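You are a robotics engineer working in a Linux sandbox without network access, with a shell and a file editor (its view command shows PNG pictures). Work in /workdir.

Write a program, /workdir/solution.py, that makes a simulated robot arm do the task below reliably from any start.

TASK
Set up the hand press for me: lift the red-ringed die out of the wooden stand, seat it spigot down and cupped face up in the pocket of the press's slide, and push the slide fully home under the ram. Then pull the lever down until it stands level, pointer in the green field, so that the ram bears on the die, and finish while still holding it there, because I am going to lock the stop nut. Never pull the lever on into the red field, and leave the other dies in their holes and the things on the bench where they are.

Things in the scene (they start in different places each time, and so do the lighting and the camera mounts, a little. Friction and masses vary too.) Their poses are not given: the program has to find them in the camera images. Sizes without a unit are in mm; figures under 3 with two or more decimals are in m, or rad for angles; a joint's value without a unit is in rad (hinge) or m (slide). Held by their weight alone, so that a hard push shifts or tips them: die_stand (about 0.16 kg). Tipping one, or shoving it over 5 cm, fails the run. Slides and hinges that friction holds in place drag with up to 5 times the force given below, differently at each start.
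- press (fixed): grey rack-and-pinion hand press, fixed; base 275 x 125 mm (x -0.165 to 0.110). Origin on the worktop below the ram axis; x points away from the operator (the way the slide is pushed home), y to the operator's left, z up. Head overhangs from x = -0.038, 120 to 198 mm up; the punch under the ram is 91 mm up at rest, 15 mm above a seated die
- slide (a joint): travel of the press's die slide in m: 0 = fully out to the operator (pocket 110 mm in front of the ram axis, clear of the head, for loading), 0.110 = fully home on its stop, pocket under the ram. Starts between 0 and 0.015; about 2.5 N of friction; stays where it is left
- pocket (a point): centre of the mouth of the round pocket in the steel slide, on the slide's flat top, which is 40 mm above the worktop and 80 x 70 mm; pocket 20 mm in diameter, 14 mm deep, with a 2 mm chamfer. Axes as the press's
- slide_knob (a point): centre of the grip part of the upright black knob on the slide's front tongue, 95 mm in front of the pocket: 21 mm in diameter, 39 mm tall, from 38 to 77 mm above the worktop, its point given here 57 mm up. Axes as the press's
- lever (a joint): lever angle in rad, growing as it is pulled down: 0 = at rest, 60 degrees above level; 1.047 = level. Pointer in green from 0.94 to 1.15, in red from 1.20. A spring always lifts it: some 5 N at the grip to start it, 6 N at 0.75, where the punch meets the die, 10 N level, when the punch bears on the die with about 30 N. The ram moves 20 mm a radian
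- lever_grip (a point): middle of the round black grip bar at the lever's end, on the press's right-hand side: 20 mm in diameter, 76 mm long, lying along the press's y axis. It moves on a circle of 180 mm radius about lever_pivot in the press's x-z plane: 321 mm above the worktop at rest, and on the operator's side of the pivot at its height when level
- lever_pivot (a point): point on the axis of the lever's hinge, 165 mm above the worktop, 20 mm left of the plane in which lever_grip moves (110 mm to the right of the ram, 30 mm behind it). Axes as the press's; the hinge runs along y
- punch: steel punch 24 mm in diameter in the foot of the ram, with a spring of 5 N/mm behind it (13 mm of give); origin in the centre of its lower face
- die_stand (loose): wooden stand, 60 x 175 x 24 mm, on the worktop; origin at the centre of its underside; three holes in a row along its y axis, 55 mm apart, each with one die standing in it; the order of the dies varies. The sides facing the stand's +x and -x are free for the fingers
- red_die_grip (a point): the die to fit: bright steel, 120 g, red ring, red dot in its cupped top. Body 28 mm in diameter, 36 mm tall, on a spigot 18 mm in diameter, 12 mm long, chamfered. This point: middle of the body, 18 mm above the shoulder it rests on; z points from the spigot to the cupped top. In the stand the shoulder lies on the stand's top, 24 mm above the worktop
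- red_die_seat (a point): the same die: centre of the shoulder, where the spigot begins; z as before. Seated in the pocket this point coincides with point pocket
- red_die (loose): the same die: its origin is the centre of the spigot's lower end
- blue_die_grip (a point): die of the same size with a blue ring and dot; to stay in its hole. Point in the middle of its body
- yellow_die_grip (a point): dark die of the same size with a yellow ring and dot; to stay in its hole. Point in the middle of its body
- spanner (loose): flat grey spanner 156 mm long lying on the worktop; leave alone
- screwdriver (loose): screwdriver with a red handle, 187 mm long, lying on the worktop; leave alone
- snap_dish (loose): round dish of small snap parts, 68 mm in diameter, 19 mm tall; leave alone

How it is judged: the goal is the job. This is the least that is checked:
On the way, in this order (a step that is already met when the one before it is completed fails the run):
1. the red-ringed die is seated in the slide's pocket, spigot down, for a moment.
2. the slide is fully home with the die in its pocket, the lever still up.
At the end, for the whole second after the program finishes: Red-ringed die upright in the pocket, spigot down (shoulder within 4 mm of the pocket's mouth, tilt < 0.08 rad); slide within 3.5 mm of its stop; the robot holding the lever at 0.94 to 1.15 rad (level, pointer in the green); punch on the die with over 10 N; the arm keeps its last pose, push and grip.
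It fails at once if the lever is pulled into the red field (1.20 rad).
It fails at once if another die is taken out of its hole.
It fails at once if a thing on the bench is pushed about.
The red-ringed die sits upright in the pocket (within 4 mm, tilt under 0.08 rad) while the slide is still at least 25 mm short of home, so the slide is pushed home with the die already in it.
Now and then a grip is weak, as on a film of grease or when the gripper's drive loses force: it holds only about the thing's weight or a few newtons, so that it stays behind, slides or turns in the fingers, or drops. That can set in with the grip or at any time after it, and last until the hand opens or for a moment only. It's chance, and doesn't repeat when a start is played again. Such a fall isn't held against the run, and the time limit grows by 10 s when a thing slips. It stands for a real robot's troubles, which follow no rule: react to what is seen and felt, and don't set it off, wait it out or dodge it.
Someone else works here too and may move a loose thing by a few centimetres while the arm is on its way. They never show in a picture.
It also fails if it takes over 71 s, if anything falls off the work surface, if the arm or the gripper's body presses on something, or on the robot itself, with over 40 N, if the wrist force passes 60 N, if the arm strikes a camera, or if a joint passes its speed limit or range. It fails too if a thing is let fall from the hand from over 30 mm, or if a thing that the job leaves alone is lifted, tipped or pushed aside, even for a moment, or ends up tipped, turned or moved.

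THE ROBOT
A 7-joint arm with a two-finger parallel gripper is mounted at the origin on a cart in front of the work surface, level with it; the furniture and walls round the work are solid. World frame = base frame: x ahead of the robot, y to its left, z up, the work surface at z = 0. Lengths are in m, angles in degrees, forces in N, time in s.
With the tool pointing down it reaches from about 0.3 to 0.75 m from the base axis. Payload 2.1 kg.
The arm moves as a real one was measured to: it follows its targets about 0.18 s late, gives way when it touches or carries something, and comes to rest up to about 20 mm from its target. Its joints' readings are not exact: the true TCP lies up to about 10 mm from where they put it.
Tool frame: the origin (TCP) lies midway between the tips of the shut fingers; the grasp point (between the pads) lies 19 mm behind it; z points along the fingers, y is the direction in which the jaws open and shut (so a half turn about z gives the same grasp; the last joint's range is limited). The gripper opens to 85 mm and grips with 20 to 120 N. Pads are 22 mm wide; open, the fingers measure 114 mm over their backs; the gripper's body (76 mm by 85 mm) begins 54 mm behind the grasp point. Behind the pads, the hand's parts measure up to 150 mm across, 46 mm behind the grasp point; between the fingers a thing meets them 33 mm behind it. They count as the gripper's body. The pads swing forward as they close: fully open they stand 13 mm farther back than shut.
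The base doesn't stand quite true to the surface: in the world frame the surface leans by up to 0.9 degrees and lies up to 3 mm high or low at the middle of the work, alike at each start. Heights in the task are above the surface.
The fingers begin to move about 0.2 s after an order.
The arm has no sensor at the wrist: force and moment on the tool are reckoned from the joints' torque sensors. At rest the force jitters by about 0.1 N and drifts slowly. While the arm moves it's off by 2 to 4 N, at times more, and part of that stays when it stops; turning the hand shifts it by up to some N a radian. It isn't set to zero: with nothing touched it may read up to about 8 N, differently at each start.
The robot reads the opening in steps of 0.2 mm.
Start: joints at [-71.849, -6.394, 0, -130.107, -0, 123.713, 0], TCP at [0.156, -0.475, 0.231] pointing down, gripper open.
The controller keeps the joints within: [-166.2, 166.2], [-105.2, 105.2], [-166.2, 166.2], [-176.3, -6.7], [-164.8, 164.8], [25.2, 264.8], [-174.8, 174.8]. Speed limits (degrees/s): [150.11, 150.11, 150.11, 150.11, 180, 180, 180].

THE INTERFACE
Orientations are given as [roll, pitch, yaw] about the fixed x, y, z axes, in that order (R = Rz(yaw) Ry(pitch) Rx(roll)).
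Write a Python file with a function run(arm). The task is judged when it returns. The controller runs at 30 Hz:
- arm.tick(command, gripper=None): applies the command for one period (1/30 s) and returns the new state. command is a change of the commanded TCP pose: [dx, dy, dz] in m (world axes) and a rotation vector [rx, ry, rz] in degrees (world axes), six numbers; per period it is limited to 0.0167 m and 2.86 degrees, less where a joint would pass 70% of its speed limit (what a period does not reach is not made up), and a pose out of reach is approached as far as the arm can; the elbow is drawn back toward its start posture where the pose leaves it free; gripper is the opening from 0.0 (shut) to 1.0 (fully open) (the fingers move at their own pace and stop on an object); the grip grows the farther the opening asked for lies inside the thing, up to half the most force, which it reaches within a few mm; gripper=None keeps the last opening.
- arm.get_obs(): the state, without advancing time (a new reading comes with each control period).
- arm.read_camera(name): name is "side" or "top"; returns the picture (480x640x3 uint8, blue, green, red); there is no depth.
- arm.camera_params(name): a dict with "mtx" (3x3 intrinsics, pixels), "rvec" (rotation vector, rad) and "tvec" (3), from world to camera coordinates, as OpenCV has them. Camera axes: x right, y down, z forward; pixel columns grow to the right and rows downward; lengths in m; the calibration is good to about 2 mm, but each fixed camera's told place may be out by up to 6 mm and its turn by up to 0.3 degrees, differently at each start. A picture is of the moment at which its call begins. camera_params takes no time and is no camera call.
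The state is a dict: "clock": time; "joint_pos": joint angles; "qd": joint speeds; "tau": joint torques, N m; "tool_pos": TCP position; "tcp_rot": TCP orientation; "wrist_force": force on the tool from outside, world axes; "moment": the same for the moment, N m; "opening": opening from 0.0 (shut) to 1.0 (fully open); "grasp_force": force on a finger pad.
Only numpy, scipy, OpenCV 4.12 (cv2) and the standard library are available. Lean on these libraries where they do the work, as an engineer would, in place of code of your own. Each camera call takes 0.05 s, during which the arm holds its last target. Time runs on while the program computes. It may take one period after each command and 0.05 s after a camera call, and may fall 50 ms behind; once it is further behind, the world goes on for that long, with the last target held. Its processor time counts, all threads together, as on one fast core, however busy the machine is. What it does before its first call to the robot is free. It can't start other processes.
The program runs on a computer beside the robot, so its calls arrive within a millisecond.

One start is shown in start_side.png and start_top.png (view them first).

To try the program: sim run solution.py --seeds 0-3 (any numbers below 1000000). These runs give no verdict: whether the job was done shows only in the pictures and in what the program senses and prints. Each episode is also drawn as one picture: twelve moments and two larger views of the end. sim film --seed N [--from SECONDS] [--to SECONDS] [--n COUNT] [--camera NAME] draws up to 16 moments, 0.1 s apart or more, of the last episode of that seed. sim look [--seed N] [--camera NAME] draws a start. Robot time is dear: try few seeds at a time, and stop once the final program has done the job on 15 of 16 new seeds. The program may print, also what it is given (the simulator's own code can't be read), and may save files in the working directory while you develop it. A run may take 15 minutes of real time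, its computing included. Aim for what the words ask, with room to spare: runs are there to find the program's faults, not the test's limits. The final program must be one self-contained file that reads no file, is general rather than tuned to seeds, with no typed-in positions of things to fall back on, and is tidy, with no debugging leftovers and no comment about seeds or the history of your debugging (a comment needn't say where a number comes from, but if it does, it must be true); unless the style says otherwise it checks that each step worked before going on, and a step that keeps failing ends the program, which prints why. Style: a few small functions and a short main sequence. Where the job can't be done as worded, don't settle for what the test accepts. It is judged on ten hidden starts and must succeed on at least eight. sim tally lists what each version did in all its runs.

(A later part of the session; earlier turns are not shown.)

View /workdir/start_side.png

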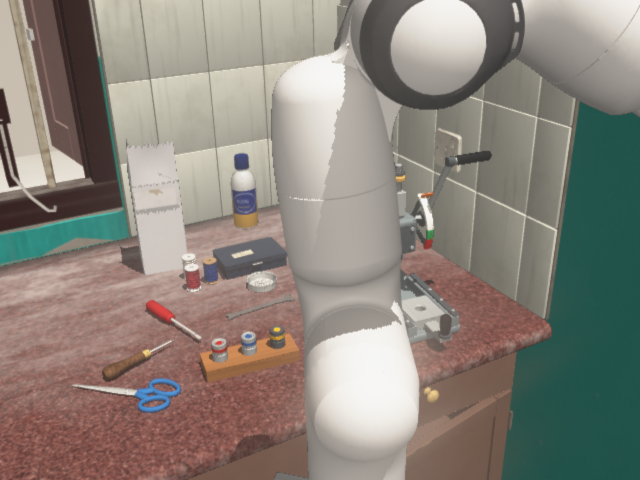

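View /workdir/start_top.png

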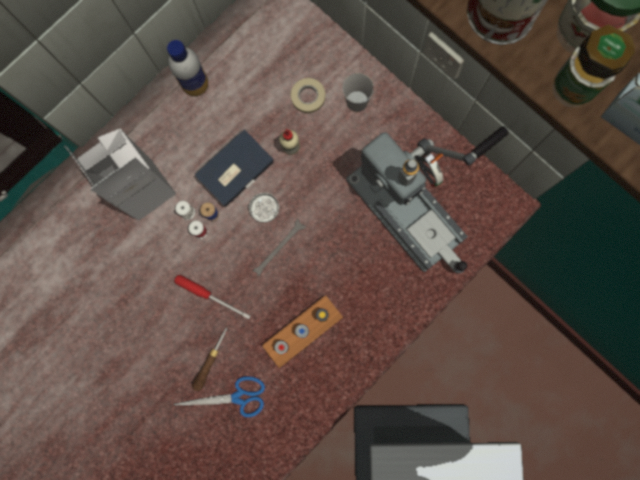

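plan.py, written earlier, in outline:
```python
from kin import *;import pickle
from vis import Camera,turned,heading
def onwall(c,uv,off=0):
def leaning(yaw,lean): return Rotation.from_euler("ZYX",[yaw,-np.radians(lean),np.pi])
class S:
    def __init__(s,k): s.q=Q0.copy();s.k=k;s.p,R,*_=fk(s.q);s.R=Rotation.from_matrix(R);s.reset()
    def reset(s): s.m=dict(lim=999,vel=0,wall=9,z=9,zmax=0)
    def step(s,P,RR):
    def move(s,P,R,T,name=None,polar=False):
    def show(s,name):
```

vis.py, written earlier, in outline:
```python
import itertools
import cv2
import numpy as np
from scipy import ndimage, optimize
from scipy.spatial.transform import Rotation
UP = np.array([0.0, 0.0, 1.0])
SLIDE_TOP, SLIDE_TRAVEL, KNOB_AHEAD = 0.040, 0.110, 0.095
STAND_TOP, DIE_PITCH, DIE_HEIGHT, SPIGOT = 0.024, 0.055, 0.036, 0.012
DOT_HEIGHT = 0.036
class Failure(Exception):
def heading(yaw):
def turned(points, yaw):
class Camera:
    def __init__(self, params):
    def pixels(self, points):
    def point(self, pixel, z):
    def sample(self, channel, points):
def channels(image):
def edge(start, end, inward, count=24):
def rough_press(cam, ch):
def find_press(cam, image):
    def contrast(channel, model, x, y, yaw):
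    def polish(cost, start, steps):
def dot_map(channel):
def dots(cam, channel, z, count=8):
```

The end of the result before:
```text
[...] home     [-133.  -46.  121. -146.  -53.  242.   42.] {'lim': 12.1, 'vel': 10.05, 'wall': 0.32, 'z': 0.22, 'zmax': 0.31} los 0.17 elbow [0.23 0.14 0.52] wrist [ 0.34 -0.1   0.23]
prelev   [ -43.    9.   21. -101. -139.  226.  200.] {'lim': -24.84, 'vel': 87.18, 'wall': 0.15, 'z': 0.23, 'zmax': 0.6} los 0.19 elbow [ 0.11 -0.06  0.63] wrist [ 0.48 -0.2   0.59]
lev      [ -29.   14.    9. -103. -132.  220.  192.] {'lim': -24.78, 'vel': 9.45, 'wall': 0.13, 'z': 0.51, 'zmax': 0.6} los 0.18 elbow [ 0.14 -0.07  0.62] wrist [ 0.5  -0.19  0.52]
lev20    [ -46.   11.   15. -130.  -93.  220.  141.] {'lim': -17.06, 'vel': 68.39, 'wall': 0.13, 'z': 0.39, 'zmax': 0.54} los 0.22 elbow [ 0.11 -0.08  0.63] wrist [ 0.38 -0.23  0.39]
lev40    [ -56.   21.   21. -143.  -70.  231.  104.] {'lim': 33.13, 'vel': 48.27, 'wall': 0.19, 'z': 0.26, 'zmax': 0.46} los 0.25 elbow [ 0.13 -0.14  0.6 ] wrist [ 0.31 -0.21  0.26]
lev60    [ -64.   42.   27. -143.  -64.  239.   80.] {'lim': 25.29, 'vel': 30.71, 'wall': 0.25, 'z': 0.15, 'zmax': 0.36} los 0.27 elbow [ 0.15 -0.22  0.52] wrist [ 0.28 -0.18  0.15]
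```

```bash
cd /workdir; cat > plan2.py <<'E'
from plan import *
import itertools,sys
rng=np.random.default_rng(0);N=40
cor=lambda a,b:np.where(rng.random(N)<.5,rng.uniform(a,b,N),rng.choice([a,b],N))
RAM=np.c_[cor(.62,.70),cor(.07,.18),np.zeros(N)];YAW=np.radians(cor(25,46));ROW=np.radians(cor(107,135))
H=lambda a:np.c_[np.cos(a),np.sin(a),0*a]
DIE=np.c_[cor(.37,.45),cor(.26,.35),np.full(N,.05)]+rng.choice([-.055,0,.055],N)[:,None]*H(ROW)
def fkb(q):
    T=np.tile(np.eye(4),(N,1,1));Ts=[]
    for j,(a,d,al) in enumerate(zip(A,D,AL)):
        ca,sa,c,s=np.cos(al),np.sin(al),np.cos(q[:,j]),np.sin(q[:,j]);o=np.ones(N)
        T=T@np.array([[c,-s,0*o,a*o],[s*ca,c*ca,-sa*o,-d*sa*o],[s*sa,c*sa,ca*o,d*ca*o],[0*o,0*o,0*o,o]]).transpose(2,0,1);Ts.append(T)
    p=T[:,:3,3]+T[:,:3,2]*TOOL
    J=np.stack([np.c_[np.cross(t[:,:3,2],p-t[:,:3,3]),t[:,:3,2]] for t in Ts],2)
    return p,T[:,:3,:3],J,Ts
LN=lambda yaw,lean,spin=0:Rotation.from_euler('ZYX',np.c_[yaw,-np.radians(lean)+0*yaw,np.pi+0*yaw])*Rotation.from_euler('z',spin,degrees=True)
F=lambda x,y,z:RAM+x*H(YAW)+y*H(YAW+np.pi/2)+[0,0,z]
class B:
    def __init__(s,k=.7,v=True): s.q=np.tile(Q0,(N,1));s.k=k;s.p,R,*_=fkb(s.q);s.R=Rotation.from_matrix(R);s.v=v;s.rec=[];s.all=[]
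    def move(s,P,R,T,name=None,polar=False):
        P=P+np.zeros((N,3));p0,r0=s.p,s.R;w=(R*r0.inv()).as_rotvec();cyl=lambda p:np.c_[np.hypot(p[:,0],p[:,1]),np.arctan2(p[:,1],p[:,0]),p[:,2]]
        for u in np.linspace(0,1,int(T*10)+1)[1:]:
            u=u*u*(3-2*u);p=p0+u*(P-p0)
            if polar:c=cyl(p0)+u*(cyl(P)-cyl(p0));p=c[:,:1]*H(c[:,1]);p[:,2]=c[:,2]
            r=Rotation.from_rotvec(u*w)*r0;q0=s.q
            for it in range(2):
                pp,RR,J,Ts=fkb(s.q);e=np.c_[p-pp,(r*Rotation.from_matrix(RR).inv()).as_rotvec()];Ji=np.linalg.pinv(J);d=(Ji@e[...,None])[...,0]
                if it==0:d+=s.k*.1*((np.eye(7)-Ji@J)@(np.array([1]*6+[0])*(Q0-s.q))[...,None])[...,0]
                s.q=s.q+d
            pts=np.stack([t[:,:3,3] for t in Ts[2:]]+[Ts[6][:,:3,3]-.05*Ts[6][:,:3,2]],1)
            s.rec.append([np.degrees(np.minimum(s.q-LO,HI-s.q)).min(),-np.degrees(abs(s.q-q0)).max()*10,((pts-W0)@WN).min(),pts[...,2].min(),np.linalg.svd(J,compute_uv=False)[:,-1].min()])
        s.p,s.R=P,R
        if name:
            m=np.min(s.rec,0);s.all.append(m);s.rec=[];q=np.degrees(s.q)
            d=ct.place-s.p;d/=np.linalg.norm(d,axis=1)[:,None];pp=np.concatenate([np.linspace(pts[:,i],pts[:,i+1],8,axis=1) for i in range(5)],1)
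            los=np.linalg.norm(np.cross(pp-s.p[:,None],d[:,None]),axis=2).min()
            if s.v: print('%-7s lim %4.0f vel %4.0f wall %.2f z %.2f sv %.3f los %.2f'%(name,m[0],-m[1],*m[2:],los),' '.join('%4.0f:%4.0f'%ab for ab in zip(q.min(0),q.max(0))),'q2<0: %d'%(q[:,1]<0).sum())
def job(lean=30,pickoff=0,off=0,kl=10,l0=30,l1=60,spin=90,k=.7,v=True,viar=.55):
    s=B(k,v);h=ROW-np.pi+np.radians(pickoff)
    s.move(np.array([viar,.05,.38]),LN(h,5),2.5,'via',True)
    s.move(DIE+[0,0,.05],LN(h,lean),2,'hover',True);s.move(DIE,s.R,7,'pick')
    s.move(DIE+[0,0,.06],s.R,1);s.move(F(-.1,0,.1),LN(YAW+np.radians(off),lean),3,'pocket');s.move(F(-.1,0,.05),s.R,5,'seat')
    s.move(F(-.23,0,.12),LN(YAW,kl),2);s.move(F(-.23,0,.055),s.R,1,'knob');s.move(F(-.11,0,.055),s.R,3,'home')
    def lev(a,lean,r=.18):
        e=np.radians(60-a);R=LN(YAW,lean,spin)
        return F(.03-r*np.cos(e),-.13,.165+r*np.sin(e))+.019*R.apply([0,0,1]),R
    s.move(F(-.17,0,.15),s.R,1)
    s.move(*lev(0,l0,.25),3,'prelev');s.move(*lev(0,l0),2,'lev')
    for a in (20,40,60): s.move(*lev(a,l0+a/60*(l1-l0)),1.2,'lev%d'%a)
    s.move(s.p,s.R,2,'end')
    return np.array(s.all)
if __name__=='__main__':
  for kw in [dict(),dict(off=-35),dict(off=-35,kl=0,l0=40,l1=55),dict(off=25)]:
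    print(kw);job(**kw)
E
OMP_NUM_THREADS=1 python3 plan2.py
```

```text
{}
via     lim   46 vel   47 wall 0.11 z 0.51 sv 0.133 los 0.03  -36: -36   -6:  -4   41:  42 -107:-104   -2:   0  102: 105   50:  80 q2<0: 40
hover   lim   18 vel  224 wall 0.30 z 0.34 sv 0.015 los 0.08  -45:  21  -22:  34   40: 102 -145:-105  -60: -12  101: 141  111: 157 q2<0: 2
pick    lim   17 vel   12 wall 0.52 z 0.29 sv 0.080 los 0.07  -52:  27  -34:  37   31: 112 -145:-105  -66:   4  107: 149  103: 158 q2<0: 2
pocket  lim  -48 vel  494 wall 0.13 z 0.29 sv 0.003 los 0.11 -209: -42  -53:  43   42: 214 -150:-107  -92: -19  161: 248  -37:  61 q2<0: 2
seat    lim  -47 vel   25 wall 0.13 z 0.25 sv 0.029 los 0.11 -197: -20  -68:  35   25: 201 -152:-107  -78:   9  169: 257  -69:  58 q2<0: 2
knob    lim  -47 vel  150 wall 0.13 z 0.25 sv 0.021 los 0.05 -145: -32  -66:  20   29: 118 -158:-112  -99:  54  154: 253  -61:  61 q2<0: 2
home    lim    5 vel   32 wall 0.13 z 0.32 sv 0.041 los 0.03 -142: -19  -77:  29   26: 114 -141: -91  -93:  70  131: 260  -59:  82 q2<0: 2
prelev  lim -2507 vel 22477 wall 0.02 z -0.38 sv 0.003 los 0.07 -1832: -32 -657:  22   27:1177 -387: -84 -237:  44 -441: 137 -2649:  48 q2<0: 15
lev     lim -17819 vel 117200 wall 0.05 z -0.31 sv 0.004 los 0.11 -115:12378  -31:5763 -568: 102 -16674: -86   11:3983 -3511: 146 -5900:  53 q2<0: 7
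lev20   lim -16730 vel 11280 wall 0.05 z 0.05 sv 0.018 los 0.15 -105:12089  -22:5172   25:2525 -15722:-101   31:1731 -2729: 160 -6152:  22 q2<0: 12
lev40   lim -16049 vel 161606 wall 0.00 z -0.25 sv 0.006 los 0.06 -3651: -34  -25:9663   23:11196 -14144:-108   48: 832 -4480: 162 -13557: -12 q2<0: 10
lev60   lim -14502 vel 12451 wall 0.04 z -0.24 sv 0.009 los 0.18 -3461: -40  -36:7069   23:9034 -13438:-109   62:2643 -5761: 153 -12648: -33 q2<0: 1
end     lim -16328 vel 26646 wall 0.04 z -0.06 sv 0.013 los 0.18 -3650: -37  -37:5593   24:6116 -16504:-109   64:2603 -2061: 150 -13638: -34 q2<0: 1
{'off': -35}
via     lim   46 vel   47 wall 0.11 z 0.51 sv 0.133 los 0.03  -36: -36   -6:  -4   41:  42 -107:-104   -2:   0  102: 105   50:  80 q2<0: 40
hover   lim   18 vel  224 wall 0.30 z 0.34 sv 0.015 los 0.08  -45:  21  -22:  34   40: 102 -145:-105  -60: -12  101: 141  111: 157 q2<0: 2
pick    lim   17 vel   12 wall 0.52 z 0.29 sv 0.080 los 0.07  -52:  27  -34:  37   31: 112 -145:-105  -66:   4  107: 149  103: 158 q2<0: 2
pocket  lim  -53 vel  205 wall 0.26 z 0.29 sv 0.024 los 0.09 -219: -22  -21:  24   26: 210 -143:-128  -94:  -5  164: 186   13:  96 q2<0: 2
seat    lim  -53 vel   26 wall 0.26 z 0.25 sv 0.022 los 0.09 -185:   4  -28:  30   -4: 171 -139:-122 -115:  -3  162: 196   -5: 110 q2<0: 2
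knob    lim  -22 vel  720 wall 0.13 z 0.25 sv 0.006 los 0.06 -145: -32  -65:  22   34: 106 -160:-112  -99:  18  154: 252  -57:  61 q2<0: 2
home    lim    5 vel   33 wall 0.13 z 0.32 sv 0.043 los 0.04 -142: -20  -77:  30   27: 102 -141: -91  -93:  -9  150: 260  -45:  82 q2<0: 1
prelev  lim -1610 vel 15884 wall 0.02 z 0.16 sv 0.003 los 0.12 -1764: -32  -13:  83   28:1681 -1172: -84   16: 115 -302: 138 -358:  50 q2<0: 13
lev     lim -1596 vel   46 wall 0.05 z 0.37 sv 0.126 los 0.12 -1758: -29   -4:  83   30:1689 -1174: -86   11: 114 -294: 146 -359:  54 q2<0: 6
lev20   lim -1592 vel   46 wall 0.05 z 0.37 sv 0.111 los 0.16 -1755: -32   -9:  76   25:1699 -1187:-101   31: 112 -288: 161 -372:  22 q2<0: 11
lev40   lim -1590 vel   62 wall 0.04 z 0.39 sv 0.111 los 0.16 -1757: -34   -7:  77   23:1705 -1196:-108   48: 122 -291: 162 -381: -12 q2<0: 9
lev60   lim -1593 vel   47 wall 0.04 z 0.30 sv 0.117 los 0.18 -1760: -40    2:  89   23:1711 -1201:-109   62: 144 -300: 153 -382: -33 q2<0: 0
end     lim -1593 vel    9 wall 0.04 z 0.30 sv 0.151 los 0.18 -1760: -36    2:  91   24:1711 -1201:-109   64: 146 -301: 150 -380: -34 q2<0: 0
{'off': -35, 'kl': 0, 'l0': 40, 'l1': 55}
via     lim   46 vel   47 wall 0.11 z 0.51 sv 0.133 los 0.03  -36: -36   -6:  -4   41:  42 -107:-104   -2:   0  102: 105   50:  80 q2<0: 40
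hover   lim   18 vel  224 wall 0.30 z 0.34 sv 0.015 los 0.08  -45:  21  -22:  34   40: 102 -145:-105  -60: -12  101: 141  111: 157 q2<0: 2
pick    lim   17 vel   12 wall 0.52 z 0.29 sv 0.080 los 0.07  -52:  27  -34:  37   31: 112 -145:-105  -66:   4  107: 149  103: 158 q2<0: 2
pocket  lim  -53 vel  205 wall 0.26 z 0.29 sv 0.024 los 0.09 -219: -22  -21:  24   26: 210 -143:-128  -94:  -5  164: 186   13:  96 q2<0: 2
seat    lim  -53 vel   26 wall 0.26 z 0.25 sv 0.022 los 0.09 -185:   4  -28:  30   -4: 171 -139:-122 -115:  -3  162: 196   -5: 110 q2<0: 2
knob    lim  -38 vel  813 wall 0.12 z 0.23 sv 0.007 los 0.02 -142: -34  -73:  21   28: 114 -154:-104 -104:  44  140: 256  -49:  71 q2<0: 2
home    lim   -2 vel   33 wall 0.13 z 0.34 sv 0.038 los 0.01 -143: -16  -86:  33   24: 115 -133: -78  -95:  58  121: 267  -49:  93 q2<0: 2
prelev  lim -596 vel 6077 wall -0.10 z 0.07 sv 0.006 los 0.15  -83: 490  -16:  96 -762:  77 -131: 286 -483:  49  125: 800    8: 237 q2<0: 21
lev     lim -2079 vel 18855 wall 0.01 z -0.24 sv 0.007 los 0.15  -47: 104   -6: 415   27:1142 -131:1012 -682:  51  134: 346 -2254:  40 q2<0: 8
lev20   lim -4895 vel 27455 wall 0.04 z 0.01 sv 0.007 los 0.17 -1065: -32  -10:1900   25: 534 -139: 237 -4186:  75  -43: 163 -1443:   8 q2<0: 11
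lev40   lim -5203 vel 34200 wall 0.02 z -0.03 sv 0.034 los 0.02  -54: 299   -7:5308   24: 654 -508:-108 -3239:  99  137:2295 -4597: -13 q2<0: 9
lev60   lim -6504 vel 27193 wall 0.04 z -0.00 sv 0.003 los 0.16 -1180: -39    1:2040 -1939:  46 -169:-109 -5558: 117  138:2433 -1237: -27 q2<0: 0
end     lim -9223 vel 67622 wall 0.04 z -0.06 sv 0.002 los 0.16  -55:1260    1:1712 -7070:  42 -145:4150 -6274: 117  138:3483 -3008: -28 q2<0: 0
{'off': 25}
via     lim   46 vel   47 wall 0.11 z 0.51 sv 0.133 los 0.03  -36: -36   -6:  -4   41:  42 -107:-104   -2:   0  102: 105   50:  80 q2<0: 40
hover   lim   18 vel  224 wall 0.30 z 0.34 sv 0.015 los 0.08  -45:  21  -22:  34   40: 102 -145:-105  -60: -12  101: 141  111: 157 q2<0: 2
pick    lim   17 vel   12 wall 0.52 z 0.29 sv 0.080 los 0.07  -52:  27  -34:  37   31: 112 -145:-105  -66:   4  107: 149  103: 158 q2<0: 2
pocket  lim  -73 vel 1506 wall 0.07 z 0.29 sv 0.002 los 0.12 -235: 125  -81:  49  -90: 238 -144: -87 -130: 111  142: 264 -206:  75 q2<0: 4
seat    lim  -71 vel   85 wall 0.07 z 0.26 sv 0.097 los 0.11 -153: 125  -87:  37  -92: 113 -146: -86 -118: 105  123: 275 -205:  59 q2<0: 4
knob    lim  -30 vel  276 wall 0.07 z 0.26 sv 0.014 los 0.03 -145: 118  -67:  18  -98: 110 -158:-112 -161: 105  147: 253 -167: 132 q2<0: 4
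home    lim    4 vel   33 wall 0.13 z 0.32 sv 0.038 los 0.03 -142: 139  -77:  34  -97: 114 -141: -91 -147:  99  131: 260 -167: 131 q2<0: 4
prelev  lim -5558 vel 51015 wall 0.02 z 0.04 sv 0.003 los 0.12 -5675: 148  -72:1252 -1115:  91 -966: -38 -153:4433 -1479: 283 -711: 219 q2<0: 13
lev     lim -5470 vel 16501 wall 0.05 z -0.11 sv 0.002 los 0.11 -3859: 151  -80:1401 -185: 102 -2187: -41 -151:3061 -3035: 283 -109: 217 q2<0: 6
lev20   lim -16771 vel 147602 wall 0.05 z -0.05 sv 0.010 los 0.14 -1470: 124  -87:7566  -71:1879 -15931: -79 -130: 105 -8893: 292 -101: 459 q2<0: 11
lev40   lim -16681 vel 23850 wall 0.04 z -0.22 sv 0.009 los 0.16 -1629: 108  -85:6756  -78:2670 -16255: -94 -3073: 110 -7019: 289 -106:1251 q2<0: 9
lev60   lim -16381 vel 7628 wall 0.04 z -0.12 sv 0.045 los 0.18 -1225: 100  -95:5968  -83:2063 -16414: -98 -2802: 129 -6795: 287 -114:1496 q2<0: 3
end     lim -60507 vel 563271 wall 0.04 z -0.25 sv 0.001 los 0.18 -19342: 100  -95:17061 -20339: 109 -58160: -98  -75:39538 -2245: 286 -32871: 145 q2<0: 3
```

```bash
cd /workdir; cat > scenes.py <<'E'
from vis import *
import pickle,glob
d=pickle.load(open(sorted(glob.glob('data/probe*'))[0],'rb'))['top'];p=d[0];cam=Camera(p)
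sift=cv2.SIFT_create(contrastThreshold=.015);mask=np.zeros((480,640),np.uint8);cv2.fillPoly(mask,[np.array([(0,260),(300,0),(540,205),(280,479),(0,479)])],255)
k0,d0=sift.detectAndCompute(d[1],mask);out=[]
for i in range(7,67):
    im=cv2.imread(f'pics/look_{i}.png');k,dd=sift.detectAndCompute(im,None)
    m=[a for a,b in cv2.BFMatcher().knnMatch(d0,dd,2) if a.distance<.75*b.distance]
    X=np.array([cam.point(k0[a.queryIdx].pt,0) for a in m]);U=np.array([k[a.trainIdx].pt for a in m])
    ok,rv,tv,inl=cv2.solvePnPRansac(X,U,p['mtx'],None,p['rvec'].copy().reshape(3,1),p['tvec'].copy().reshape(3,1),True,300,1.0)
    c=Camera(dict(mtx=p['mtx'],rvec=rv,tvec=tv));ram,yaw,P,_=find_press(c,im);st=find_stand(c,im)
    out.append([*ram[:2],yaw,*st[1][:2],st[2],*turned(P-ram,-yaw)[:2],len(inl)])
out=np.array(out);np.save('data/scenes.npy',out);np.set_printoptions(precision=4,suppress=True);print(out.min(0),out.max(0),out.mean(0),sep='\n')
E
python3 scenes.py
```

```text
[  0.6451   0.0808   0.4758   0.3472   0.2117   1.929   -0.1096  -0.0007
 583.    ]
[   0.7028    0.1594    0.8108    0.479     0.3773    2.3707   -0.0942
    0.001  2297.    ]
[   0.6768    0.1217    0.6263    0.4146    0.298     2.144    -0.1014
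    0.0002 1084.7667]
```

```bash
cd /workdir; python3 - <<'E'
s=open('plan2.py').read()
a=s.index('rng=');b=s.index('def fkb')
s=s[:a]+'''SC=np.load('data/scenes.npy');N=len(SC);RAM=np.c_[SC[:,:2],np.zeros(N)];YAW=SC[:,2];ROW=SC[:,5];DIE=np.c_[SC[:,3:5]+np.random.default_rng(0).uniform(-.02,.02,(N,2)),np.full(N,.05)]
H=lambda a:np.c_[np.cos(a),np.sin(a),0*a]
'''+s[b:]
s=s.replace("Ji=np.linalg.pinv(J);","Jt=J.transpose(0,2,1);Ji=Jt@np.linalg.inv(J@Jt+1e-4*np.eye(6));").replace("s.q=s.q+d\n","s.q=np.clip(s.q+d/np.maximum(1,abs(d).max(1)/.15)[:,None],LO,HI)\n")
s=s[:s.index("if __name__")]
open('plan2.py','w').write(s)
E
cat > p3.py <<'E'
from plan2 import *
from multiprocessing import Pool
def f(a):
    lean,po,off=a;o=[]
    for k in (.35,.9):
        s=B(k,False);h=ROW-np.pi+np.radians(po)
        s.move(np.array([.56,.05,.36]),LN(h,5),2.5,'via',True)
        s.move(DIE+[0,0,.05],LN(h,lean),2,'hover',True);s.move(DIE,s.R,7,'pick');n1=(s.q[:,1]<0).sum()
        s.move(DIE+[0,0,.06],s.R,1);s.move(F(-.1,0,.1),LN(YAW+np.radians(off),lean),3,'pocket');s.move(F(-.1,0,.05),s.R,5,'seat')
        m=np.array(s.all)[1:];q=np.degrees(s.q)
        o.append('pick lim %3.0f sv %.3f n%2d | pocket lim %3.0f vel %3.0f wall %.2f sv %.3f n%2d q5 %4.0f:%4.0f q6 %3.0f:%3.0f'%(m[:2,0].min(),m[:2,4].min(),n1,m[2:,0].min(),-m[2:,1].min(),m[2:,2].min(),m[2:,4].min(),(q[:,1]<0).sum(),q[:,4].min(),q[:,4].max(),q[:,5].min(),q[:,5].max()))
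    return str(a).ljust(15)+' || '.join(o)
for r in Pool(4).map(f,[(0,0,0)]+list(itertools.product((25,30,35),(0,),(-60,-45,-30,-15,0,20)))+[(30,-20,-30),(30,20,-30)]):print(r)
E
OMP_NUM_THREADS=1 python3 p3.py
```

```text
(0, 0, 0)      pick lim  30 sv 0.064 n 0 | pocket lim  30 vel  71 wall 0.21 sv 0.066 n 0 q5  -22: -20 q6 136:143 || pick lim  30 sv 0.069 n 0 | pocket lim  30 vel  72 wall 0.21 sv 0.066 n 0 q5  -21: -19 q6 137:143
(25, 0, -60)   pick lim  22 sv 0.035 n 1 | pocket lim  23 vel  59 wall 0.28 sv 0.060 n 1 q5  -78:  51 q6 151:171 || pick lim  23 sv 0.021 n 1 | pocket lim  23 vel  56 wall 0.28 sv 0.056 n 1 q5  -79:  80 q6 151:170
(25, 0, -45)   pick lim  22 sv 0.035 n 1 | pocket lim  14 vel  75 wall 0.28 sv 0.051 n 1 q5  -81:  84 q6 158:182 || pick lim  23 sv 0.021 n 1 | pocket lim  21 vel  70 wall 0.28 sv 0.048 n 1 q5  -81:  93 q6 145:184
(25, 0, -30)   pick lim  22 sv 0.035 n 1 | pocket lim   0 vel 106 wall 0.27 sv 0.042 n 1 q5  -82:  96 q6 143:186 || pick lim  23 sv 0.021 n 1 | pocket lim   5 vel 100 wall 0.27 sv 0.039 n 1 q5  -82:  98 q6 139:187
(25, 0, -15)   pick lim  22 sv 0.035 n 1 | pocket lim   0 vel 163 wall 0.24 sv 0.033 n 1 q5  -53:  97 q6 135:186 || pick lim  23 sv 0.021 n 1 | pocket lim   0 vel 157 wall 0.24 sv 0.030 n 1 q5  -36:  98 q6 133:187
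(25, 0, 0)     pick lim  22 sv 0.035 n 1 | pocket lim   0 vel 172 wall 0.21 sv 0.025 n 1 q5  -25:  94 q6 127:183 || pick lim  23 sv 0.021 n 1 | pocket lim   0 vel 172 wall 0.21 sv 0.022 n 1 q5  -13:  95 q6 126:184
(25, 0, 20)    pick lim  22 sv 0.035 n 1 | pocket lim   0 vel 172 wall 0.16 sv 0.014 n 1 q5  -12:  88 q6 117:174 || pick lim  23 sv 0.021 n 1 | pocket lim   4 vel 172 wall 0.16 sv 0.013 n 1 q5    1:  89 q6 116:174
(30, 0, -60)   pick lim  20 sv 0.038 n 1 | pocket lim  21 vel  55 wall 0.28 sv 0.076 n 1 q5  -99:   5 q6 149:184 || pick lim  21 sv 0.038 n 1 | pocket lim  21 vel  53 wall 0.28 sv 0.073 n 1 q5  -99:   8 q6 149:184
(30, 0, -45)   pick lim  20 sv 0.038 n 1 | pocket lim   9 vel  75 wall 0.25 sv 0.043 n 1 q5 -106: -16 q6 158:190 || pick lim  21 sv 0.038 n 1 | pocket lim   9 vel  72 wall 0.25 sv 0.042 n 1 q5 -106: -23 q6 158:190
(30, 0, -30)   pick lim  20 sv 0.038 n 1 | pocket lim   0 vel 128 wall 0.26 sv 0.015 n 1 q5 -109: -24 q6 167:195 || pick lim  21 sv 0.038 n 1 | pocket lim   0 vel 128 wall 0.26 sv 0.027 n 1 q5 -108:  -2 q6 166:195
(30, 0, -15)   pick lim  20 sv 0.038 n 1 | pocket lim   0 vel 172 wall 0.24 sv 0.022 n 1 q5 -109: 106 q6 136:196 || pick lim  21 sv 0.038 n 1 | pocket lim   0 vel 172 wall 0.24 sv 0.021 n 1 q5 -109: 107 q6 132:195
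(30, 0, 0)     pick lim  20 sv 0.038 n 1 | pocket lim   0 vel 172 wall 0.21 sv 0.017 n 1 q5  -27: 101 q6 127:192 || pick lim  21 sv 0.038 n 1 | pocket lim   0 vel 172 wall 0.21 sv 0.019 n 1 q5  -12: 102 q6 125:192
(30, 0, 20)    pick lim  20 sv 0.038 n 1 | pocket lim   0 vel 172 wall 0.10 sv 0.009 n 1 q5  -75:   3 q6 156:265 || pick lim  21 sv 0.038 n 1 | pocket lim   0 vel 172 wall 0.10 sv 0.009 n 1 q5  -74:  24 q6 154:265
(35, 0, -60)   pick lim  19 sv 0.031 n 1 | pocket lim  19 vel  49 wall 0.28 sv 0.087 n 1 q5 -115: -20 q6 145:191 || pick lim  19 sv 0.044 n 1 | pocket lim  19 vel  49 wall 0.28 sv 0.090 n 1 q5 -115: -21 q6 145:191
(35, 0, -45)   pick lim  19 sv 0.031 n 1 | pocket lim  19 vel  61 wall 0.25 sv 0.055 n 1 q5 -124: -47 q6 154:202 || pick lim  19 sv 0.044 n 1 | pocket lim  19 vel  60 wall 0.25 sv 0.064 n 1 q5 -123: -53 q6 154:204
(35, 0, -30)   pick lim  19 sv 0.031 n 1 | pocket lim  16 vel  79 wall 0.21 sv 0.020 n 1 q5 -126: -64 q6 161:225 || pick lim  19 sv 0.044 n 1 | pocket lim  19 vel  80 wall 0.23 sv 0.027 n 1 q5 -125: -64 q6 160:225
(35, 0, -15)   pick lim  19 sv 0.031 n 1 | pocket lim  19 vel 162 wall 0.17 sv 0.002 n 1 q5 -125: -29 q6 164:238 || pick lim  19 sv 0.044 n 1 | pocket lim  19 vel 172 wall 0.17 sv 0.005 n 1 q5 -125: -10 q6 163:239
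(35, 0, 0)     pick lim  19 sv 0.031 n 1 | pocket lim  12 vel 113 wall 0.12 sv 0.003 n 1 q5 -116: -36 q6 171:251 || pick lim  19 sv 0.044 n 1 | pocket lim  14 vel 169 wall 0.12 sv 0.001 n 1 q5 -116: -10 q6 170:251
(35, 0, 20)    pick lim  19 sv 0.031 n 1 | pocket lim   0 vel 158 wall 0.07 sv 0.037 n 1 q5 -124: -72 q6 209:265 || pick lim  19 sv 0.044 n 1 | pocket lim   0 vel 145 wall 0.07 sv 0.022 n 1 q5 -123: -72 q6 210:265
(30, -20, -30) pick lim  10 sv 0.069 n 0 | pocket lim  10 vel 117 wall 0.25 sv 0.015 n 0 q5 -109: -24 q6 167:195 || pick lim  10 sv 0.076 n 0 | pocket lim  10 vel 113 wall 0.26 sv 0.027 n 0 q5 -108:  -2 q6 166:195
(30, 20, -30)  pick lim  22 sv 0.010 n 6 | pocket lim   0 vel 163 wall 0.25 sv 0.021 n 6 q5 -109: -23 q6 166:206 || pick lim  22 sv 0.006 n 5 | pocket lim   0 vel 163 wall 0.24 sv 0.027 n 5 q5 -108:  -2 q6 166:216
```

```bash
cd /workdir; cat > p4.py <<'E'
from plan2 import *
def job(lean=38,po=-15,off=-55,l0=45,l1=75,k=.7,flip=180,ks=0,spin=90):
    s=B(k);h=ROW-np.pi+np.radians(po)
    s.move(np.array([.56,.0,.42]),LN(h*0+np.radians(10 if flip else -60),0),2.2,'via',True)
    s.move(DIE+[0,0,.05],LN(h,lean,flip),2.5,'hover',True);s.move(DIE,s.R,7,'pick')
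    s.move(DIE+[0,0,.06],s.R,1);s.move(F(-.1,0,.1),LN(YAW+np.radians(off),lean,flip),3,'pocket');s.move(F(-.1,0,.05),s.R,5,'seat')
    s.move(F(-.12,.03,.11),s.R,1)
    s.move(F(-.24,0,.11),LN(YAW,0,ks),2);s.move(F(-.24,0,.055),s.R,1,'knob');s.move(F(-.115,0,.055),s.R,3,'home')
    def lev(a,lean,r=.18):
        e=np.radians(60-a);R=LN(YAW,lean,spin)
        return F(.03-r*np.cos(e),-.13,.165+r*np.sin(e))+(.199-r)*R.apply([0,0,1])+(r-.18)*(np.cos(e)*H(YAW)-[0,0,np.sin(e)]),R
    s.move(F(-.17,0,.12),s.R,1)
    s.move(*lev(0,l0,.24),3,'prelev');s.move(*lev(0,l0),2,'lev')
    for a in (20,40,60): s.move(*lev(a,l0+a/60*(l1-l0)),1.2,'lev%d'%a)
    s.move(s.p,s.R,2,'end')
for kw in [dict(flip=0,po=0),dict(ks=180,spin=90),dict(ks=180,spin=90,k=.35,l0=50,l1=70)]: print(kw);job(**kw)
E
OMP_NUM_THREADS=1 python3 p4.py
```

```text
{'flip': 0, 'po': 0}
via     lim   46 vel   40 wall 0.10 z 0.51 sv 0.130 los 0.06  -37: -37    0:   0   37:  37  -95: -95   -0:  -0   95:  95   60:  60 q2<0: 0
hover   lim   20 vel  108 wall 0.24 z 0.32 sv 0.011 los 0.10  -45:  22  -27:  33   39: 104 -143:-108  -67: -17   97: 139  116: 155 q2<0: 1
pick    lim   18 vel   11 wall 0.53 z 0.27 sv 0.102 los 0.10  -51:  28  -38:  37   31: 113 -143:-108  -72:  -3  102: 147  110: 157 q2<0: 1
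pocket  lim   18 vel   48 wall 0.28 z 0.27 sv 0.092 los 0.11 -121: -17  -30:  21   29: 121 -139:-127 -118: -34  148: 193   66: 120 q2<0: 1
seat    lim   37 vel   10 wall 0.28 z 0.26 sv 0.094 los 0.11 -124: -16  -41:  31   31: 124 -137:-125 -127: -35  146: 200   73: 129 q2<0: 1
knob    lim    1 vel  172 wall 0.21 z 0.26 sv 0.017 los 0.02 -118: -32  -34:  20   31: 114 -149:-131  -23:  48  137: 153  -76: -12 q2<0: 1
home    lim   27 vel   14 wall 0.21 z 0.34 sv 0.101 los 0.01 -120: -19  -53:  31   26: 114 -126:-111  -21:  59  121: 144  -70:  -4 q2<0: 1
prelev  lim   38 vel   35 wall 0.07 z 0.34 sv 0.115 los 0.18 -126: -37  -29:  14   28:  98 -128:-103   42:  79  114: 150   -2:  18 q2<0: 22
lev     lim   36 vel    8 wall 0.08 z 0.48 sv 0.115 los 0.17 -131: -36  -38:  21   32: 103 -125:-101   37:  87  114: 159   -3:  20 q2<0: 1
lev20   lim   35 vel   56 wall 0.07 z 0.43 sv 0.119 los 0.18 -131: -39  -35:  21   30: 103 -134:-111   60: 100  112: 157  -24: -14 q2<0: 3
lev40   lim   28 vel   39 wall 0.07 z 0.34 sv 0.140 los 0.20 -138: -42  -38:  26   28: 109 -140:-115   74: 116  102: 145  -52: -35 q2<0: 1
lev60   lim   17 vel   26 wall 0.07 z 0.23 sv 0.156 los 0.23 -149: -44  -46:  37   26: 119 -142:-115   81: 128   89: 134  -72: -45 q2<0: 1
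end     lim   17 vel    2 wall 0.07 z 0.23 sv 0.181 los 0.23 -149: -45  -47:  36   27: 118 -142:-115   81: 128   88: 132  -73: -45 q2<0: 1
{'ks': 180, 'spin': 90}
via     lim   46 vel   25 wall 0.10 z 0.51 sv 0.131 los 0.06  -36: -36    0:   0   36:  36  -95: -95   -0:  -0   95:  95  -10: -10 q2<0: 0
hover   lim   46 vel   41 wall 0.24 z 0.32 sv 0.111 los 0.08   -2:  25   19:  38   36:  53 -131: -98  -58: -42   91: 113  -39: -17 q2<0: 0
pick    lim   45 vel    7 wall 0.53 z 0.27 sv 0.139 los 0.08    6:  31   25:  41   28:  43 -130: -99  -62: -41   97: 117  -35: -17 q2<0: 0
pocket  lim   34 vel   47 wall 0.28 z 0.27 sv 0.091 los 0.11  -35: -16   12:  21   28:  34 -138:-127 -118: -88  149: 171  -72: -60 q2<0: 0
seat    lim   38 vel   11 wall 0.28 z 0.27 sv 0.093 los 0.11  -49: -16   21:  31   31:  45 -136:-125 -127: -98  146: 159  -65: -51 q2<0: 0
knob    lim    0 vel  172 wall 0.21 z 0.27 sv 0.017 los 0.04  -89: -20    4:  58   21:  80 -149:-127  -70:  -3  118: 153 -175:-175 q2<0: 0
home    lim    0 vel   40 wall 0.21 z 0.34 sv 0.086 los 0.04  -64: -31   29:  56   42:  71 -125:-107  -63: -31  119: 140 -175:-175 q2<0: 0
prelev  lim    0 vel   47 wall 0.13 z 0.33 sv 0.075 los 0.17  -98: -80   69:  91  101: 105 -131:-112  -82: -78  123: 137 -175:-175 q2<0: 0
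lev     lim    0 vel   13 wall 0.07 z 0.27 sv 0.174 los 0.18  -88: -67   80: 101  100: 114 -123: -98  -85: -80  106: 130 -175:-175 q2<0: 0
lev20   lim    0 vel   24 wall 0.07 z 0.25 sv 0.174 los 0.19  -98: -75   78: 105   92: 109 -132:-109  -96: -88  116: 147 -175:-175 q2<0: 0
lev40   lim    0 vel  172 wall 0.10 z 0.25 sv 0.067 los 0.22 -105: -86   60: 105   71:  94 -134:-116 -162: -89  140: 187 -175:-175 q2<0: 0
lev60   lim    0 vel  172 wall 0.09 z 0.18 sv 0.030 los 0.25 -108: -87   78: 105   63:  81 -131:-104 -165: -86  157: 195 -175:-175 q2<0: 0
end     lim    0 vel  138 wall 0.08 z 0.15 sv 0.010 los 0.26 -112: -87   86: 105   69:  77 -131:-102 -165: -82  163: 200 -175:-175 q2<0: 0
{'ks': 180, 'spin': 90, 'k': 0.35, 'l0': 50, 'l1': 70}
via     lim   46 vel   25 wall 0.10 z 0.51 sv 0.131 los 0.06  -36: -36    0:   0   36:  36  -95: -95   -0:  -0   95:  95  -10: -10 q2<0: 0
hover   lim   46 vel   40 wall 0.24 z 0.32 sv 0.110 los 0.07   -4:  22   20:  40   40:  55 -131: -98  -60: -44   89: 112  -38: -16 q2<0: 0
pick    lim   46 vel    6 wall 0.52 z 0.27 sv 0.136 los 0.08    5:  31   25:  41   28:  43 -130: -99  -62: -41   96: 116  -35: -17 q2<0: 0
pocket  lim   34 vel   48 wall 0.28 z 0.27 sv 0.085 los 0.11  -29: -13   11:  21   22:  32 -138:-127 -119: -87  149: 172  -72: -60 q2<0: 0
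seat    lim   38 vel    8 wall 0.28 z 0.27 sv 0.086 los 0.11  -47: -16   21:  30   30:  43 -136:-124 -127: -97  146: 160  -65: -51 q2<0: 0
knob    lim    0 vel  172 wall 0.21 z 0.27 sv 0.016 los 0.04  -90: -17    4:  64   18:  82 -149:-126  -74:  -3  112: 153 -175:-175 q2<0: 0
home    lim    0 vel   46 wall 0.21 z 0.34 sv 0.085 los 0.04  -67: -33   30:  65   44:  77 -125:-107  -71: -33  112: 139 -175:-175 q2<0: 0
prelev  lim    0 vel   50 wall 0.14 z 0.30 sv 0.083 los 0.19 -101: -82   70:  97   99: 105 -134:-115  -85: -82  126: 144 -175:-175 q2<0: 0
lev     lim    0 vel   13 wall 0.07 z 0.25 sv 0.178 los 0.19  -91: -68   80: 105   98: 115 -125:-100  -88: -82  109: 137 -175:-175 q2<0: 0
lev20   lim    0 vel   20 wall 0.07 z 0.25 sv 0.162 los 0.20  -98: -75   77: 105   90: 108 -132:-110  -96: -90  121: 151 -175:-175 q2<0: 0
lev40   lim    0 vel  172 wall 0.11 z 0.25 sv 0.068 los 0.22 -104: -85   57: 105   71:  95 -135:-116 -161: -88  138: 187 -175:-175 q2<0: 0
lev60   lim    0 vel  172 wall 0.11 z 0.20 sv 0.042 los 0.25 -109: -84   72: 105   63:  84 -132:-108 -165: -86  151: 192 -175:-175 q2<0: 0
end     lim    0 vel  157 wall 0.08 z 0.18 sv 0.034 los 0.25 -111: -84   78: 105   72:  79 -131:-104 -165: -82  156: 195 -175:-175 q2<0: 0
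```

```bash
cd /workdir; cat > p4.py <<'E'
from plan2 import *
g=(F(-.06,-.13,0)-W0)@WN;print('grip-wall',np.sort(g)[[0,1,2,5,30,-1]])
def job(lean=38,po=-10,off=-55,l0=45,l1=75,k=.7,kl=0,ks=0,skew=20,spin=90,koff=0):
    s=B(k,False);h=ROW-np.pi+np.radians(po)
    s.move(np.array([.54,.0,.42]),LN(h*0+np.radians(10),0),2.2,'via',True)
    s.move(DIE+[0,0,.05],LN(h,lean,180),2.5,'hover',True);s.move(DIE,s.R,7,'pick')
    s.move(DIE+[0,0,.06],s.R,1);s.move(F(-.1,0,.1),LN(YAW+np.radians(off),lean,180),3,'pocket');s.move(F(-.1,0,.05),s.R,5,'seat')
    s.move(F(-.12,.03,.11),s.R,1);s.v=True
    s.move(F(-.24,0,.10),LN(YAW+np.radians(koff),kl,ks),2.5);s.move(F(-.24,0,.055),s.R,1,'knob');s.move(F(-.115,0,.055),s.R,3,'home')
    def lev(a,lean,back=0):
        e=np.radians(60-a);R=LN(YAW,lean)*Rotation.from_euler('x',skew,degrees=True)*Rotation.from_euler('z',spin,degrees=True)
        return F(.03-.18*np.cos(e),-.125,.165+.18*np.sin(e))+(.019-back)*R.apply([0,0,1]),R
    s.move(F(-.17,0,.12),s.R,1)
    s.move(*lev(0,l0,.06),3,'prelev');s.move(*lev(0,l0),2,'lev');print('toolz',turned(s.R.apply([0,0,1])[0],-YAW[0]))
    for a in (20,40,60): s.move(*lev(a,l0+a/60*(l1-l0)),1.2,'lev%d'%a)
    s.move(s.p,s.R,2,'end')
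for kw in [dict(skew=-15),dict(skew=-25,k=.35),dict(skew=-15,l0=30,l1=65,kl=-10),dict(skew=-20,ks=180,koff=-55,kl=38)]: print(kw);job(**kw)
E
OMP_NUM_THREADS=1 python3 p4.py
```

```text
grip-wall [0.075 0.077 0.079 0.089 0.127 0.166]
{'skew': -15}
knob    lim   27 vel   78 wall 0.21 z 0.27 sv 0.078 los 0.04  -41: -31    5:  18   29:  36 -149:-132  -16:  -7  146: 153  -47: -13 q2<0: 0
home    lim   27 vel   12 wall 0.21 z 0.34 sv 0.107 los 0.04  -27: -19   22:  31   26:  31 -126:-111  -21: -18  137: 144  -34:  -4 q2<0: 0
prelev  lim   38 vel   38 wall 0.14 z 0.34 sv 0.079 los 0.16  -42: -32  -13:   5   31:  38 -137:-117   39:  60  149: 172   -2:  37 q2<0: 47
lev     lim   40 vel   19 wall 0.15 z 0.44 sv 0.048 los 0.15  -40: -31   -1:  16   34:  40 -131:-113   16:  57  157: 179   -1:  54 q2<0: 1
toolz [ 0.683 -0.259 -0.683]
lev20   lim   36 vel  168 wall 0.15 z 0.37 sv 0.022 los 0.15  -80: -35   -3:  41   33:  88 -140:-118   16: 129  152: 205  -54:  42 q2<0: 4
lev40   lim   17 vel   72 wall 0.15 z 0.26 sv 0.062 los 0.19  -85: -38   -2:  58   28:  79 -148:-121  -11: 148  141: 224  -76:  56 q2<0: 1
lev60   lim   12 vel   37 wall 0.14 z 0.16 sv 0.134 los 0.22  -82: -40   10:  71   25:  62 -147:-123  -30: 152  128: 242  -88:  57 q2<0: 0
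end     lim   12 vel   12 wall 0.14 z 0.15 sv 0.175 los 0.22  -74: -41   10:  60   27:  52 -147:-123  -35: 152  128: 243  -88:  61 q2<0: 0
{'skew': -25, 'k': 0.35}
knob    lim   27 vel   77 wall 0.21 z 0.27 sv 0.077 los 0.04  -45: -30    5:  19   31:  35 -149:-131  -18:  -7  146: 153  -46: -13 q2<0: 0
home    lim   27 vel   12 wall 0.21 z 0.34 sv 0.109 los 0.04  -28: -19   22:  31   27:  31 -126:-111  -21: -18  137: 144  -34:  -4 q2<0: 0
prelev  lim   34 vel   80 wall 0.17 z 0.34 sv 0.028 los 0.16  -60: -32  -15:   3   35:  62 -142:-123    2:  65  165: 182   -5:  75 q2<0: 52
lev     lim   21 vel  169 wall 0.19 z 0.42 sv 0.003 los 0.15 -144: -23  -10:  15   16: 146 -138:-118  -68:  61  173: 188   -5: 127 q2<0: 15
toolz [ 0.641 -0.423 -0.641]
lev20   lim    0 vel  172 wall 0.19 z 0.34 sv 0.004 los 0.15 -155:   4  -13:  44  -14: 145 -149:-117 -136: 134  163: 213  -67: 175 q2<0: 15
lev40   lim    0 vel   42 wall 0.19 z 0.25 sv 0.047 los 0.19 -140: -13  -38:  66    1: 123 -151:-125 -160: 145  146: 247  -80: 175 q2<0: 15
lev60   lim    0 vel   43 wall 0.19 z 0.14 sv 0.138 los 0.23 -145: -25  -63:  99   12: 126 -146:-127 -165: 148  128: 265  -89: 168 q2<0: 15
end     lim    0 vel   34 wall 0.19 z 0.14 sv 0.180 los 0.23 -140: -36  -74: 105   22: 122 -146:-127 -165: 148  129: 265  -89: 149 q2<0: 15
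{'skew': -15, 'l0': 30, 'l1': 65, 'kl': -10}
knob    lim   31 vel   69 wall 0.21 z 0.27 sv 0.094 los 0.03  -36: -27   11:  22   27:  35 -140:-124  -25: -16  133: 139  -36:  -8 q2<0: 0
home    lim   36 vel   13 wall 0.20 z 0.33 sv 0.148 los 0.03  -23: -14   27:  36   24:  30 -116:-100  -25: -21  123: 129  -28:  -3 q2<0: 0
prelev  lim   47 vel   43 wall 0.15 z 0.33 sv 0.122 los 0.09  -39: -32  -11:   8   30:  37 -128:-109    0:  23  144: 152   26:  68 q2<0: 38
lev     lim   48 vel   11 wall 0.15 z 0.49 sv 0.104 los 0.09  -38: -31   -0:  17   31:  37 -126:-106  -12:  15  151: 159   30:  76 q2<0: 1
toolz [ 0.483 -0.259 -0.837]
lev20   lim   39 vel   95 wall 0.15 z 0.42 sv 0.036 los 0.15  -54: -28   -3:  17   30:  54 -137:-120   28:  65  159: 181   -6:  41 q2<0: 6
lev40   lim   26 vel  172 wall 0.15 z 0.33 sv 0.016 los 0.14  -82: -32   -1:  46   30:  85 -145:-122   18: 139  153: 211  -68:  34 q2<0: 1
lev60   lim   12 vel   70 wall 0.15 z 0.21 sv 0.039 los 0.19  -88: -33    7:  76   25:  83 -146:-123  -15: 152  141: 230  -86:  49 q2<0: 0
end     lim   12 vel   27 wall 0.15 z 0.20 sv 0.134 los 0.19  -87: -34    7:  71   25:  76 -145:-123  -25: 152  140: 232  -86:  61 q2<0: 0
{'skew': -20, 'ks': 180, 'koff': -55, 'kl': 38}
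knob    lim    6 vel   27 wall 0.27 z 0.27 sv 0.045 los 0.11  -89: -31    3:  31   32:  66 -156:-141 -154:-112  153: 166  -68: -26 q2<0: 0
home    lim   11 vel   16 wall 0.28 z 0.28 sv 0.103 los 0.11  -59: -21   19:  32   35:  53 -138:-127 -127: -99  145: 157  -69: -51 q2<0: 0
prelev  lim    0 vel  172 wall 0.11 z 0.28 sv 0.000 los 0.15 -115:  54  -20:  45  -62:  93 -142: -86 -153: -16  161: 219 -175:-142 q2<0: 20
lev     lim    0 vel  172 wall 0.09 z 0.42 sv 0.002 los 0.15 -128: 104  -43:  62 -107: 102 -131: -79 -138:   5  146: 224 -175:-155 q2<0: 18
toolz [ 0.664 -0.342 -0.664]
lev20   lim    0 vel  172 wall 0.09 z 0.38 sv 0.005 los 0.18 -126: 102  -59:  53 -108:  90 -133:-103 -142: -54  169: 251 -175:-175 q2<0: 18
lev40   lim    0 vel  169 wall 0.08 z 0.28 sv 0.027 los 0.22 -131:  90 -101:  97  -99:  87 -143:-105 -165: -16  153: 265 -175:-175 q2<0: 18
lev60   lim    0 vel   90 wall 0.08 z 0.18 sv 0.114 los 0.24 -130:  85 -105: 105 -106: 100 -142:-103 -165:   8  146: 265 -175:-175 q2<0: 18
end     lim    0 vel   87 wall 0.08 z 0.16 sv 0.164 los 0.24 -130:  85 -105: 105 -106: 100 -142:-103 -165:   8  146: 265 -175:-175 q2<0: 18
```

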